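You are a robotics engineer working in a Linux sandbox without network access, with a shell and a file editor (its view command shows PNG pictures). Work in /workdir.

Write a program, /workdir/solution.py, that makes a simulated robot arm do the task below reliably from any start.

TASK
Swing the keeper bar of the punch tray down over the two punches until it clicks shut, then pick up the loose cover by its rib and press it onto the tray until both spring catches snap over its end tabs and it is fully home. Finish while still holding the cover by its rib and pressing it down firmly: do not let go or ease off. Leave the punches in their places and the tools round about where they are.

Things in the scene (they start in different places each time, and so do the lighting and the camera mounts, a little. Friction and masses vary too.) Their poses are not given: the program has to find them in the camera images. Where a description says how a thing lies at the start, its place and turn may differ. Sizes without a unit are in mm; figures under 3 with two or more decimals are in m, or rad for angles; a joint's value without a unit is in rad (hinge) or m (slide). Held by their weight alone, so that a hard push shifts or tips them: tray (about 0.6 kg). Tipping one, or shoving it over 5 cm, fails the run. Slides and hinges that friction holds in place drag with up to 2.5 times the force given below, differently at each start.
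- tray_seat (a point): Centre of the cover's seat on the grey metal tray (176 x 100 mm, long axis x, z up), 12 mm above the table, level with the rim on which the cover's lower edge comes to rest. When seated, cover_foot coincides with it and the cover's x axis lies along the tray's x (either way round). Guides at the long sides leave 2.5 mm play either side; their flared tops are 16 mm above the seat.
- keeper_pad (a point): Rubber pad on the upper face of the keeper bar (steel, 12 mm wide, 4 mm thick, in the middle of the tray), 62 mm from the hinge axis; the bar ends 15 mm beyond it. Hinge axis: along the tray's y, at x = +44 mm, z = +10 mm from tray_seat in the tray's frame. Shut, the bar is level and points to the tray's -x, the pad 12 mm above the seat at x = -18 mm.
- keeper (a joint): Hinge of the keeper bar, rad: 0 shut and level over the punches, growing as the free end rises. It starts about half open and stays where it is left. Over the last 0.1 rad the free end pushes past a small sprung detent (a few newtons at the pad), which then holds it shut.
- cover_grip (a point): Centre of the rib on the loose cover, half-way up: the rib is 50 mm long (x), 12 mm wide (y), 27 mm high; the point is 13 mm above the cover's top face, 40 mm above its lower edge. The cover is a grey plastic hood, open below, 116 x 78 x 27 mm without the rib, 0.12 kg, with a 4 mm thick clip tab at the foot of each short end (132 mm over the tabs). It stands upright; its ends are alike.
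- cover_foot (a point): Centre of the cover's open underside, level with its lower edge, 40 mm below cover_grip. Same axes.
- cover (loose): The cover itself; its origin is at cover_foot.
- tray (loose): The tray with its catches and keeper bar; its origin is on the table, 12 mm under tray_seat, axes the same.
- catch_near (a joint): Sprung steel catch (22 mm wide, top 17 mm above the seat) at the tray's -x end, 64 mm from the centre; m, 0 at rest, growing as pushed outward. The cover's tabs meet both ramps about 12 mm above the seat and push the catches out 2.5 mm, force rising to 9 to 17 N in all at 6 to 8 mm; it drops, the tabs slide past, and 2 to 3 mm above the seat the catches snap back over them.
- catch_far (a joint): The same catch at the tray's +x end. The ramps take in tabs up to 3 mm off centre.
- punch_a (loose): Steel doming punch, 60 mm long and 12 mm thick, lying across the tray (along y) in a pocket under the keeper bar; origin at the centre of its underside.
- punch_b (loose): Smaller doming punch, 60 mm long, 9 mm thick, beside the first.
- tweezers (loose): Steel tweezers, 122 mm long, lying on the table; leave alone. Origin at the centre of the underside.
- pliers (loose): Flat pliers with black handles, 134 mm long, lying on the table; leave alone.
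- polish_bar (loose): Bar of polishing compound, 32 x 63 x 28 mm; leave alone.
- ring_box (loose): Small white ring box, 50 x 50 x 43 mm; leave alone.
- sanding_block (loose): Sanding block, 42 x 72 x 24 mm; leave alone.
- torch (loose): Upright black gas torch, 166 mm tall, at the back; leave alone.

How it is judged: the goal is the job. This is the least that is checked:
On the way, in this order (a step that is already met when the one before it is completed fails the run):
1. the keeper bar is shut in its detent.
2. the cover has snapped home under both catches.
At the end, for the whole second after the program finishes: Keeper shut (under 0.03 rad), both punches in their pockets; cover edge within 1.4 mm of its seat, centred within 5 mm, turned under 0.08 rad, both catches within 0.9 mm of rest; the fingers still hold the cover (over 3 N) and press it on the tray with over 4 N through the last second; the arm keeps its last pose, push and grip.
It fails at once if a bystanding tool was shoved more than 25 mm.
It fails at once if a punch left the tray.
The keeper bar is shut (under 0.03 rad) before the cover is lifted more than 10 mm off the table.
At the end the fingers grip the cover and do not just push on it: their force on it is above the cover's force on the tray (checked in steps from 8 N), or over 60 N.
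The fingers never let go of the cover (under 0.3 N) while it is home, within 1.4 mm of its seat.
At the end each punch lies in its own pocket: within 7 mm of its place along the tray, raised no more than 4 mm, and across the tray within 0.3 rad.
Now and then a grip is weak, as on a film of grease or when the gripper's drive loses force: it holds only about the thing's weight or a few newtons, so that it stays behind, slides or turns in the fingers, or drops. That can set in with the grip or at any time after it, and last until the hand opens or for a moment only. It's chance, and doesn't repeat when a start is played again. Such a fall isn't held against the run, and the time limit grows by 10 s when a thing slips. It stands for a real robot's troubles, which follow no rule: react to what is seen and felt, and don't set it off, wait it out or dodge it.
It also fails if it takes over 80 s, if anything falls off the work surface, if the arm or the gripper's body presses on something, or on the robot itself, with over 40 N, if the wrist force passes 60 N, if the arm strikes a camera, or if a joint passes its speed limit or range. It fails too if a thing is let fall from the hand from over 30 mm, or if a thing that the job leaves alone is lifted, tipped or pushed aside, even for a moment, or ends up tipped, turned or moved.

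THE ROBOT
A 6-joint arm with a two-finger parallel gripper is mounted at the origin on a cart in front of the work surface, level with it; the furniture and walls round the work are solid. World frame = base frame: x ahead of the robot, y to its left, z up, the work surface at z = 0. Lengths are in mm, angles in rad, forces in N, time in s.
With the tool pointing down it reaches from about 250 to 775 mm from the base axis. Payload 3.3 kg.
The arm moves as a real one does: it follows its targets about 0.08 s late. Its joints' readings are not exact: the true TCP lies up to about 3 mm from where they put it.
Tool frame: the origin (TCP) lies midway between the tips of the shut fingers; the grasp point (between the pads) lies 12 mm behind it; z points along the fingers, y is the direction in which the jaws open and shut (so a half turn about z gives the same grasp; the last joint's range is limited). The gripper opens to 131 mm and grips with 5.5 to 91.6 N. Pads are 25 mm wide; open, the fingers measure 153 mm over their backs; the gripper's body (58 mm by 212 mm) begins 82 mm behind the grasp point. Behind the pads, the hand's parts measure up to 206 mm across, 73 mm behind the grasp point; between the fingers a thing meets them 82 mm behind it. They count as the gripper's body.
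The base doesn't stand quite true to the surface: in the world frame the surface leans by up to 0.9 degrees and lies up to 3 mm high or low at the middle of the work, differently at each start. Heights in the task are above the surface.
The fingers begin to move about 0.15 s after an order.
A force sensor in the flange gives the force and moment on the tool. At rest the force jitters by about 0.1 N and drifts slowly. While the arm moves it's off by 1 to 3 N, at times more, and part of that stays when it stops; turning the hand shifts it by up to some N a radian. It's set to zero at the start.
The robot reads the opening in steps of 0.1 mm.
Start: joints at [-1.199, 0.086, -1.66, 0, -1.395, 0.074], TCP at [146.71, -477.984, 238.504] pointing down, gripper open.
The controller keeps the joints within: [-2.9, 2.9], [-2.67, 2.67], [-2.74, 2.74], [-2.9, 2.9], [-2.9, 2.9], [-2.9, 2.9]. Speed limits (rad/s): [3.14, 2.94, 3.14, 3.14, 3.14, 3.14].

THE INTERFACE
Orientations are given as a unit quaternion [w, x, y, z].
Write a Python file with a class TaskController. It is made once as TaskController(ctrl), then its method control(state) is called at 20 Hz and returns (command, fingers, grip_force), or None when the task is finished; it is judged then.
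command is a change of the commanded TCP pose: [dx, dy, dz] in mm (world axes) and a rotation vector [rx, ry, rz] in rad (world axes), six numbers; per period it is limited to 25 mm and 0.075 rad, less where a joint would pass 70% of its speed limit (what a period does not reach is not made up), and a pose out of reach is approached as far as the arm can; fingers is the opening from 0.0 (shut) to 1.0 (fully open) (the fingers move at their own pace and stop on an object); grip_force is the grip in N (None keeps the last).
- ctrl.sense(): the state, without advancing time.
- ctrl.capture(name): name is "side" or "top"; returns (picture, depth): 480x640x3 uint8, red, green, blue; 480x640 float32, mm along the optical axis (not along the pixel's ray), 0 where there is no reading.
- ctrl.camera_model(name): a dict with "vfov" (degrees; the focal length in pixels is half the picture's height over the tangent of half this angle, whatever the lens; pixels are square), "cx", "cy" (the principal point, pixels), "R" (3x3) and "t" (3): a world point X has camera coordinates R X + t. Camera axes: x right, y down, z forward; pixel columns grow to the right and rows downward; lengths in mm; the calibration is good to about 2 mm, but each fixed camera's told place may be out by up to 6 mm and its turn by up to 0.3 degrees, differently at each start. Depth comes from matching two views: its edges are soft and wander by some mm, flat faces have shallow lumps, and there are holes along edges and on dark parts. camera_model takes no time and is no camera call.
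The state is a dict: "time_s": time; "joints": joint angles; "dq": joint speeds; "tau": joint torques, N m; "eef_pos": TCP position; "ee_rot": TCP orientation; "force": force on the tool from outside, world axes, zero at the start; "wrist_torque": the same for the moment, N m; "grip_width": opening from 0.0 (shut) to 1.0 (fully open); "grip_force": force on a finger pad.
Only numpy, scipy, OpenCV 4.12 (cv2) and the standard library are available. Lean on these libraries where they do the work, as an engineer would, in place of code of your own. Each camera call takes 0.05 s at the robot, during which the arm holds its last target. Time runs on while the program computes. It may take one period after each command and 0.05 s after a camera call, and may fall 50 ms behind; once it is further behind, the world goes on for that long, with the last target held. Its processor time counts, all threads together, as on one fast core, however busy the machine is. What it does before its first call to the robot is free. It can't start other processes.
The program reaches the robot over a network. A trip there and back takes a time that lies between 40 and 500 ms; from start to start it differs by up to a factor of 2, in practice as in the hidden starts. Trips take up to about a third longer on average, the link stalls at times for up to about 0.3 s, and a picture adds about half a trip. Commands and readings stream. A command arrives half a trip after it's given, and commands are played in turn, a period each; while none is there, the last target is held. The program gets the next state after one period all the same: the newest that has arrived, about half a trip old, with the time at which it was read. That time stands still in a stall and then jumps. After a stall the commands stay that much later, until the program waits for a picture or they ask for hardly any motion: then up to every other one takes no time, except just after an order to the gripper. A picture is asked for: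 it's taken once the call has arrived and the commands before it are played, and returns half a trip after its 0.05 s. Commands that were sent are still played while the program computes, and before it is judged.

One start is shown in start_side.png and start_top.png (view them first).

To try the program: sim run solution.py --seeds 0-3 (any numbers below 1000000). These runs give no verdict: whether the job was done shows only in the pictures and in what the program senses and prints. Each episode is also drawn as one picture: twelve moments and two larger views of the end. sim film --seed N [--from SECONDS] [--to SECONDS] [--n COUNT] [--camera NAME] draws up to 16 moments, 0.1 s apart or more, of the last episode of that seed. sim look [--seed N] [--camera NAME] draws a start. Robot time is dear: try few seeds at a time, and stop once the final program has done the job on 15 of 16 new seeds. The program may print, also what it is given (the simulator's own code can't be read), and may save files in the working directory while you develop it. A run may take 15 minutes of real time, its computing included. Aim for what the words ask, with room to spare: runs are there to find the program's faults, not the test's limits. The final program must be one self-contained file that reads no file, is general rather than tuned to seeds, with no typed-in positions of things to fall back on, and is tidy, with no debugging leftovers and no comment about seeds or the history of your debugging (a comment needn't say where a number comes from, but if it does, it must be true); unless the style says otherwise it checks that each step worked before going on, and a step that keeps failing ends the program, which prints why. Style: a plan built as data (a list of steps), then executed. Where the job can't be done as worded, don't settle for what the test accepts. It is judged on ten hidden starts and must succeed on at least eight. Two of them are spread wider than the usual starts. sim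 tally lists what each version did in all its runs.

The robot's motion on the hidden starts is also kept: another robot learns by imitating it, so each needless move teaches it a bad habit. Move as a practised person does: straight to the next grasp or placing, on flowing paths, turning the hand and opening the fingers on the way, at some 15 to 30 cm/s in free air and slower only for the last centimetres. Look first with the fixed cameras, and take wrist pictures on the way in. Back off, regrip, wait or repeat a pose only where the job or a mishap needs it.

View /workdir/start_side.png

View /workdir/start_top.png

```bash
cd /workdir; ls -la; sim --help; sim run --help; sim film --help; sim look --help; nproc; python3 -c "import numpy, scipy, cv2; print(numpy.__version__, scipy.__version__)"; python3 -c "import matplotlib"
```

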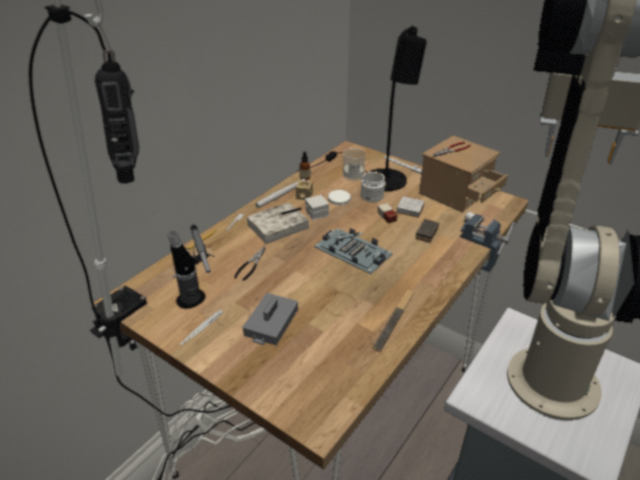

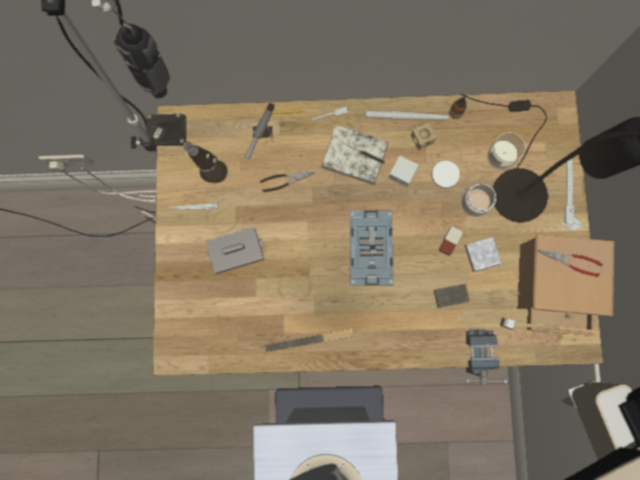

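```text
total 708
drwxr-xr-x  3 agent agent   4096 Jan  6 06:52 .
drwxr-xr-x 23 root  root    4096 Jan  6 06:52 ..
drwxr-xr-x  2 agent agent   4096 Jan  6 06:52 pics
-rw-r--r--  1 agent agent 391735 Jan  1  1970 start_side.png
-rw-r--r--  1 agent agent 316700 Jan  1  1970 start_top.png
usage: sim [-h] {run,look,film,tally} ...

positional arguments:
  {run,look,film,tally}

options:
  -h, --help            show this help message and exit
usage: sim run [-h] [--seeds SEEDS] [--film] program

positional arguments:
  program

options:
  -h, --help     show this help message and exit
  --seeds SEEDS
  --film
usage: sim film [-h] [--seed SEED] [--from START] [--to STOP] [--n N]
                [--camera CAMERA]

options:
  -h, --help       show this help message and exit
  --seed SEED
  --from START
  --to STOP
  --n N
  --camera CAMERA
usage: sim look [-h] [--seed SEED] [--camera CAMERA]

options:
  -h, --help       show this help message and exit
  --seed SEED
  --camera CAMERA
4
2.3.5 1.16.1
Traceback (most recent call last):
  File "<string>", line 1, in <module>
    import matplotlib
ModuleNotFoundError: No module named 'matplotlib'
```

```bash
cd /workdir; mkdir -p data; cat > grab.py <<'E'
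import numpy as np, pickle, time, os
class TaskController:
    def __init__(s, ctrl):
        s.c=ctrl
    def control(s, st):
        d={'st':st}
        for n in ('top','side'):
            d[n]=[s.c.capture(n) for _ in range(2)]
            d[n+'_m']=s.c.camera_model(n)
            print(n,s.c.sense()['time_s'])
        k=len(os.listdir('data'))
        pickle.dump(d,open(f'data/g{k}.pkl','wb'))
        print(k,st,d['top_m'],d['side_m'])
        return None
E
sim run grab.py --seeds 0-0; ls data pics
```

```text
seed 0: ran (2.1 s)
  peaks (forces smoothed over 0.04 s; joint_speed as a share of its limit): {'wrist_N': 0.03, 'joint_speed': 0.0}
  printed:
    top 0.35
    side 0.75
    0 {'time_s': 0.0, 'joints': array([-1.19901027e+00,  8.64856056e-02, -1.66076878e+00,  1.19271772e-04,
           -1.39520442e+00,  7.39681256e-02]), 'dq': array([ 1.36945301e-03, -6.98137073e-04, -3.04409951e-03, -1.02089699e-03,
           -1.84825473e-03, -8.06639704e-05]), 'tau': array([-8.61388674e-02, -2.82813881e+01,  1.91620944e+01, -9.92068492e-01,
            3.00238563e-02,  2.75396505e-03]), 'eef_pos': array([ 146.66349796, -477.76514076,  238.0882321 ]), 'ee_rot': array([-2.80637242e-04,  8.04181162e-01, -5.94384107e-01, -3.35033811e-04]), 'force': array([0., 0., 0.]), 'wrist_torque': array([-6.27189659e-05, -8.82475888e-04,  5.33818842e-04]), 'grip_force': 0.0, 'grip_width': 0.9998932764140877} {'vfov': 43.9627583068788, 'cx': 321.16683059167264, 'cy': 234.55905229855685, 'R': array([[ 0.00262571, -0.99997728, -0.00620806],
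           [-0.98908812, -0.00168256, -0.14731552],
           [ 0.14730173,  0.00652713, -0.98907007]]), 't': array([ -10.63356646,  580.74021657, 1304.62742223])} {'vfov': 47.47128433980603, 'cx': 321.66995782500845, 'cy': 237.5574670084068, 'R': array([[-0.82290594, -0.56792566, -0.01691892],
           [-0.32983181,  0.50173834, -0.79966844],
           [ 0.4626411 , -0.65247151, -0.60020341]]), 't': array([ 436.72703152,  261.10523404, 1092.54748468])}
1 run
data:
g0.pkl

pics:
```

```bash
cd /workdir; sim run grab.py --seeds 1-7 | grep -v array | cut -c1-200; ls data pics
cat > v.py <<'E'
import pickle,numpy as np,cv2,sys
def cloud(dep,m):
    f=240/np.tan(np.radians(m['vfov']/2))
    v,u=np.mgrid[:480,:640]
    P=np.dstack([(u-m['cx'])/f*dep,(v-m['cy'])/f*dep,dep])
    return (P-m['t'])@m['R']
if __name__=='__main__':
    ims=[]
    for k in range(8):
        d=pickle.load(open(f'data/g{k}.pkl','rb'))
        ims.append(cv2.resize(d['top'][0][0][80:390,140:620,::-1],None,fx=1,fy=1))
    cv2.imwrite('a.png',np.vstack([np.hstack(ims[i:i+2]) for i in range(0,8,2)]))
E
python3 v.py
```

View /workdir/a.png

```text
seed 1: ran (2.11 s)
  peaks (forces smoothed over 0.04 s; joint_speed as a share of its limit): {'wrist_N': 0.02, 'joint_speed': 0.0}
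  printed:
    top 0.35
    side 0.7583
           [-0.99365306,  0.01840011, -0.11097311],
           [-0.34351581,  0.51002041, -0.7885912 ],
seed 2: ran (2.07 s)
  peaks (forces smoothed over 0.04 s; joint_speed as a share of its limit): {'wrist_N': 0.03, 'joint_speed': 0.0}
  printed:
    top 0.3333
    side 0.725
           [-0.98882803,  0.03138537, -0.14571923],
           [-0.33275872,  0.51325266, -0.79110261],
seed 3: ran (2.05 s)
  peaks (forces smoothed over 0.04 s; joint_speed as a share of its limit): {'wrist_N': 0.02, 'joint_speed': 0.0}
  printed:
    top 0.3333
    side 0.7083
           [-0.98931706,  0.01346168, -0.14515695],
           [-0.37407582,  0.47345992, -0.79743525],
seed 4: ran (1.91 s)
  peaks (forces smoothed over 0.04 s; joint_speed as a share of its limit): {'wrist_N': 0.03, 'joint_speed': 0.0}
  printed:
    top 0.275
    side 0.575
           [-0.98936195,  0.03093539, -0.14214759],
           [-0.37310652,  0.46663784, -0.80189816],
seed 5: ran (1.89 s)
  peaks (forces smoothed over 0.04 s; joint_speed as a share of its limit): {'wrist_N': 0.03, 'joint_speed': 0.0}
  printed:
    top 0.2667
    side 0.5583
           [-0.98750748,  0.02173224, -0.15606627],
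           [-0.33571   ,  0.52726223, -0.78057244],
seed 6: ran (1.84 s)
  peaks (forces smoothed over 0.04 s; joint_speed as a share of its limit): {'wrist_N': 0.02, 'joint_speed': 0.0}
  printed:
    top 0.25
    side 0.5167
           [-0.991255  , -0.02386476, -0.12978446],
           [-0.37245819,  0.49953886, -0.78213542],
seed 7: ran (2.08 s)
  peaks (forces smoothed over 0.04 s; joint_speed as a share of its limit): {'wrist_N': 0.03, 'joint_speed': 0.0}
  printed:
    top 0.3417
    side 0.7333
           [-0.9906328 ,  0.01243479, -0.1359854 ],
           [-0.3635274 ,  0.47800535, -0.7995991 ],
7 run
data:
g0.pkl
g1.pkl
g2.pkl
g3.pkl
g4.pkl
g5.pkl
g6.pkl
g7.pkl

pics:
```

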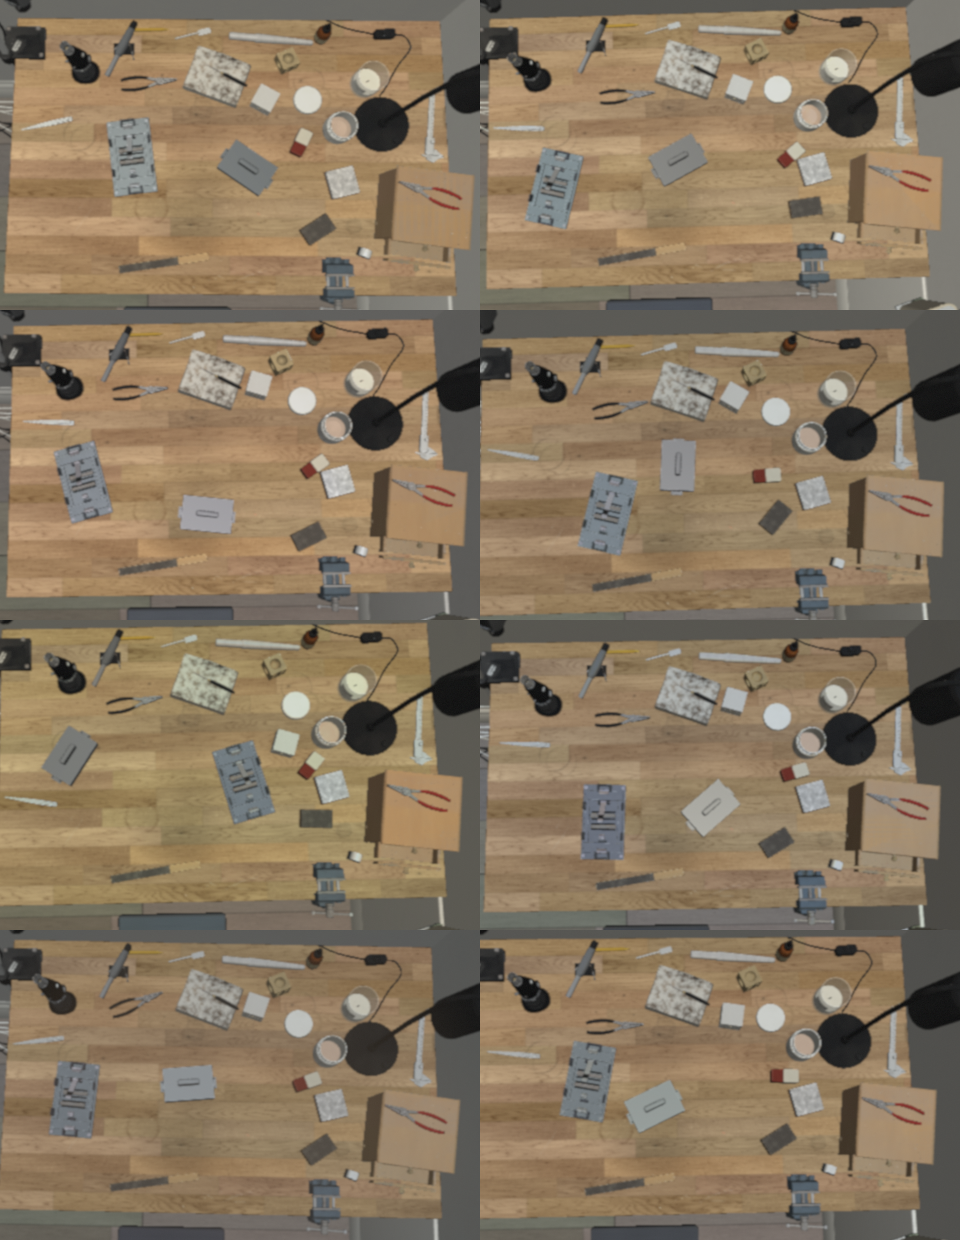

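```bash
cd /workdir; cat > v2.py <<'E'
from v import *
rows=[]
for k in (0,5):
    d=pickle.load(open(f'data/g{k}.pkl','rb'))
    r=[]
    for n in ('top','side'):
        im,dep=d[n][0]; P=cloud(dep,d[n+'_m'])
        print(n,-d[n+'_m']['R'].T@d[n+'_m']['t'], np.std((dep-d[n][1][1])[(dep>0)&(d[n][1][1]>0)&(abs(P[...,2])<5)]))
        h=cv2.applyColorMap(np.clip((P[...,2]+10)*4,0,255).astype('u1'),cv2.COLORMAP_TURBO); h[dep==0]=0
        sl=(slice(170,330),slice(190,450)) if n=='top' else (slice(200,360),slice(190,450))
        r.append(np.hstack([cv2.resize(x[sl],None,fx=3,fy=3,interpolation=cv2.INTER_CUBIC if i==0 else 0) for i,x in enumerate((im[...,::-1],h))]))
    cv2.imwrite(f'b{k}.png',np.vstack(r))
E
python3 v2.py
```

View /workdir/b0.png

View /workdir/b5.png

```text
top [ 382.25729769  -18.17166325 1375.85396454] 4.11471
side [-59.9512896  829.87809235 871.93729379] 3.9731462
top [ 357.34001074  -36.60640467 1395.62940006] 4.3668337
side [-30.39041356 821.47460534 880.28148741] 4.062485
```

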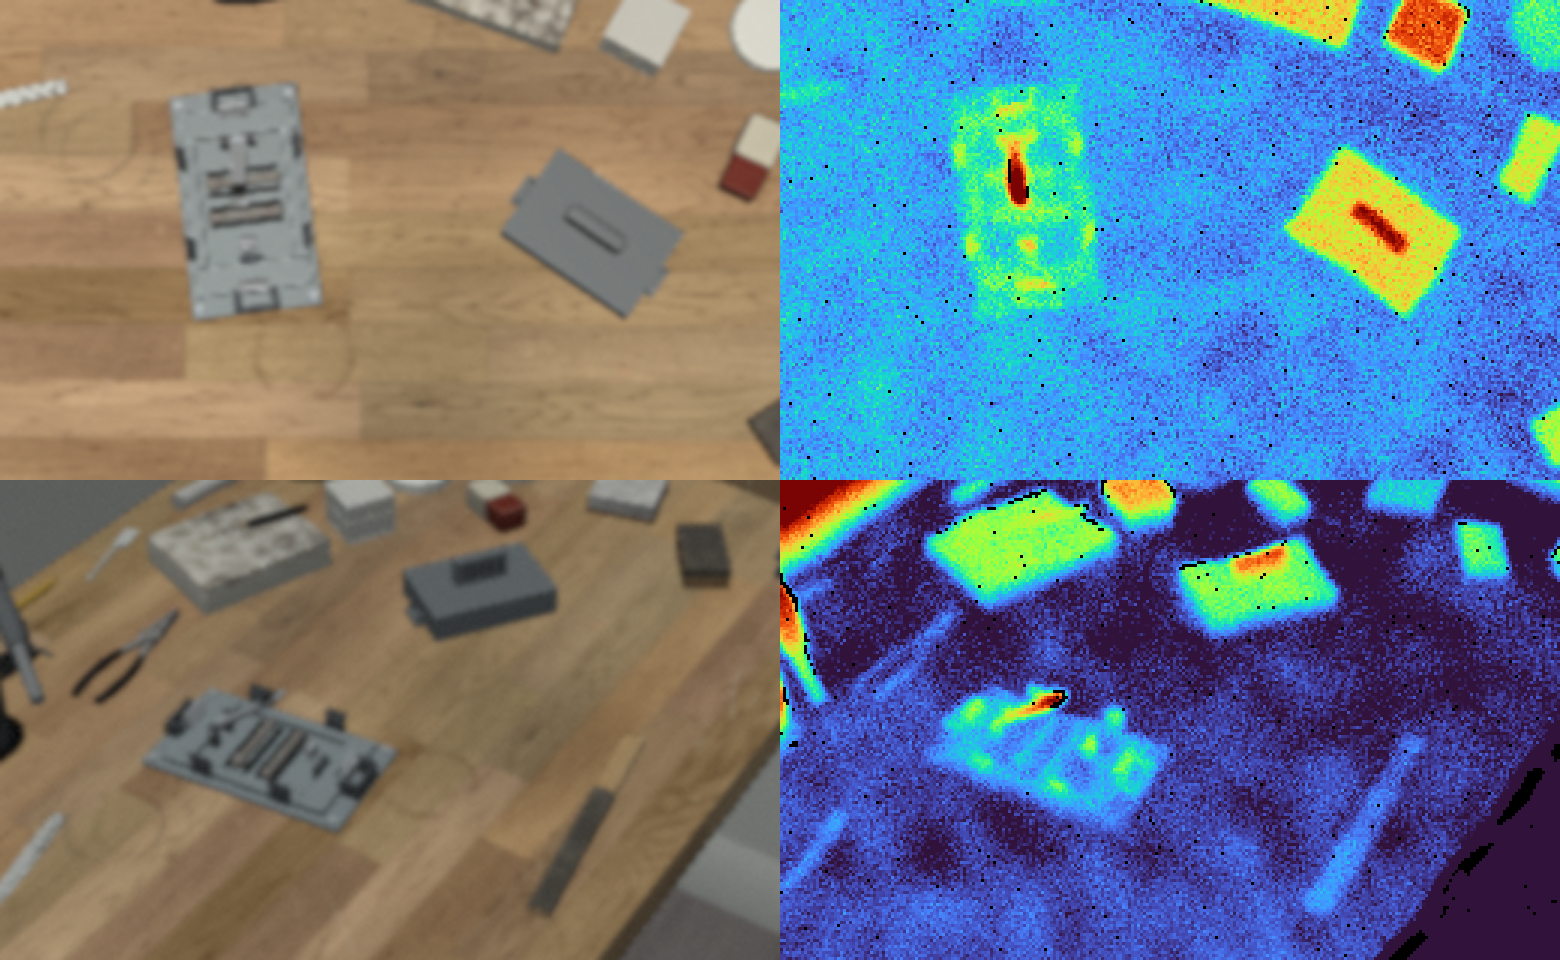

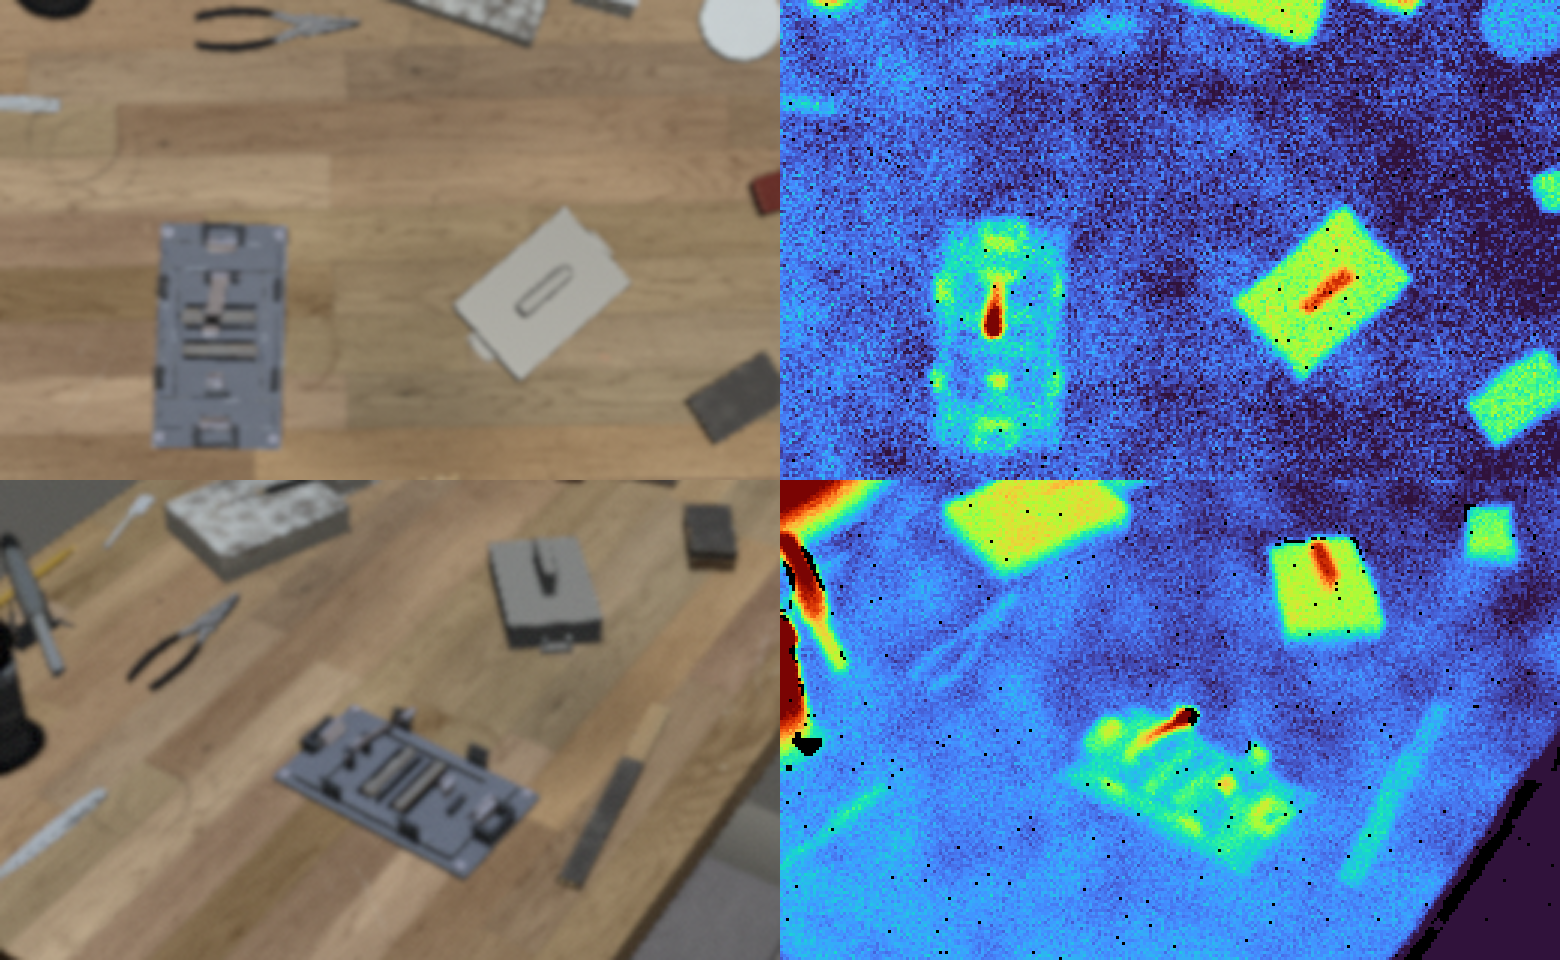

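```bash
cd /workdir; cat > p1.py <<'E'
from v import *
import time
from scipy import ndimage as ndi
def plane(P,dep):
    q=P[::3,::3][(dep[::3,::3]>0)]
    q=q[(q[:,0]>300)&(q[:,0]<780)&(abs(q[:,1])<380)&(abs(q[:,2])<30)]
    A=np.c_[q[:,:2]-[520,0],np.ones(len(q))]; c=np.array([0,0,np.median(q[:,2])])
    for tol in (12,8,6,5,5):
        k=abs(q[:,2]-A@c)<tol; c=np.linalg.lstsq(A[k],q[k,2],rcond=None)[0]
    return c
def hmap(P,dep,c,g=3):
    q=P[dep>0]; h=q[:,2]-(np.c_[q[:,:2]-[520,0],np.ones(len(q))]@c)
    i=np.round((q[:,0]-200)/g).astype(int); j=np.round((q[:,1]+500)/g).astype(int)
    n=(700//g,1000//g); k=(i>=0)&(j>=0)&(i<n[0])&(j<n[1])&(h<150)&(h>-20)
    S=np.zeros(n);W=np.zeros(n); np.add.at(S,(i[k],j[k]),h[k]); np.add.at(W,(i[k],j[k]),1)
    return (cv2.GaussianBlur(S,(0,0),.8)/np.maximum(cv2.GaussianBlur(W,(0,0),.8),1e-3)).astype('f4')
def match(H,fn,half,g=3):
    best=(1e9,)
    r=int(np.hypot(*half)/g)+1
    a,b=np.mgrid[-r:r+1,-r:r+1]*g
    for yaw in np.arange(0,np.pi,np.pi/36):
        x=a*np.cos(yaw)+b*np.sin(yaw); y=-a*np.sin(yaw)+b*np.cos(yaw)
        M=((abs(x)<half[0])&(abs(y)<half[1])).astype('f4')
        s=cv2.matchTemplate(H,fn(abs(x),abs(y)).astype('f4'),cv2.TM_SQDIFF,mask=M)/M.sum()
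        mn,_,l,_=cv2.minMaxLoc(s)
        if mn<best[0]: best=(mn,200+(l[1]+r)*g,-500+(l[0]+r)*g,yaw)
    return best
if __name__=='__main__':
  out=[]
  for k in range(8):
    d=pickle.load(open(f'data/g{k}.pkl','rb'))
    for n in ('top','side'):
        im,dep=d[n][0]; P=cloud(dep,d[n+'_m']); c=plane(P,dep)
        df=dep-d[n][1][1]; ok=(dep>0)&(d[n][1][1]>0)&(abs(P[...,2])<15)&(abs(df)<15)
        sm=cv2.GaussianBlur(df*ok,(0,0),4)
        print(k,n,c.round(4),'lump diff',sm[ndi.binary_erosion(cv2.blur(ok*1.,(9,9))>.9,iterations=5)].std())
        if n=='top':
            t=time.time()
            H=hmap(P,dep,c)
            cv=match(H,lambda x,y:27*((x<58)&(y<39))+20*((x<25)&(y<6)),(70,51))
            tr=match(np.minimum(H,14),lambda x,y:11*((x<88)&(y<50)),(100,62))
            print(np.round(cv,2),np.round(tr,2),time.time()-t); out.append((cv,tr))
  pickle.dump(out,open('coarse.pkl','wb'))
E
python3 p1.py; sim look --seed 0 --camera close; sim look --seed 0; ls pics
```

```text
0 top [-6.0000e-04  8.3000e-03  2.6972e+00] lump diff 0.9438577
[  30.77  557.   -164.      0.96] [1.055e+01 5.840e+02 1.060e+02 1.700e-01] 0.6216809749603271
0 side [-2.2000e-03  9.4000e-03 -7.2044e+00] lump diff 1.3004606
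1 top [0.0058 0.0131 2.5314] lump diff 1.0654451
[ 34.04 554.   -59.     2.09] [ 11.21 503.   232.     2.88] 0.5875444412231445
1 side [ 0.0054  0.0137 -3.4479] lump diff 1.2923486
2 top [ 0.0128 -0.     -3.8064] lump diff 0.9932821
[ 32.04 446.   -77.     1.48] [1.07e+01 5.30e+02 2.08e+02 2.60e-01] 0.5093066692352295
2 side [ 0.0151 -0.0017  0.4256] lump diff 1.2531977
3 top [-9.300e-03 -1.200e-03 -1.284e+00] lump diff 1.0107664
[ 32.27 587.   -68.     3.05] [ 11.25 482.    97.     2.88] 0.4659905433654785
3 side [-1.1200e-02 -4.0000e-04 -3.1927e+00] lump diff 1.4577497
4 top [-1.4300e-02  1.9000e-03 -3.0409e+00] lump diff 0.90230405
[ 35.88 602.   229.     2.62] [ 1.284e+01  5.330e+02 -1.730e+02  2.600e-01] 0.4751596450805664
4 side [-0.0151 -0.0032 -1.2314] lump diff 1.3466458
5 top [-5.0000e-04  1.3100e-02 -4.1421e+00] lump diff 0.994696
[  31.23  497.   -137.      2.27] [ 12.9 470.  115.    0. ] 0.43540382385253906
5 side [-2.0000e-04  1.5100e-02 -1.6194e+00] lump diff 1.3143039
6 top [-0.0097  0.0008  0.7388] lump diff 0.9470573
[ 28.35 566.   -47.     1.66] [ 11.41 524.   223.     3.05] 0.44011354446411133
6 side [-5.7000e-03  3.1000e-03  9.5981e+00] lump diff 1.4578736
7 top [0.0105 0.0112 2.2889] lump diff 0.99417186
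[ 36.28 509.   -32.     2.01] [ 10.46 569.   124.     2.97] 0.43297600746154785
7 side [0.0076 0.0135 0.3105] lump diff 1.3131349
picture: /workdir/pics/look_2.png
look_2.png
refused: cameras: side, top
```

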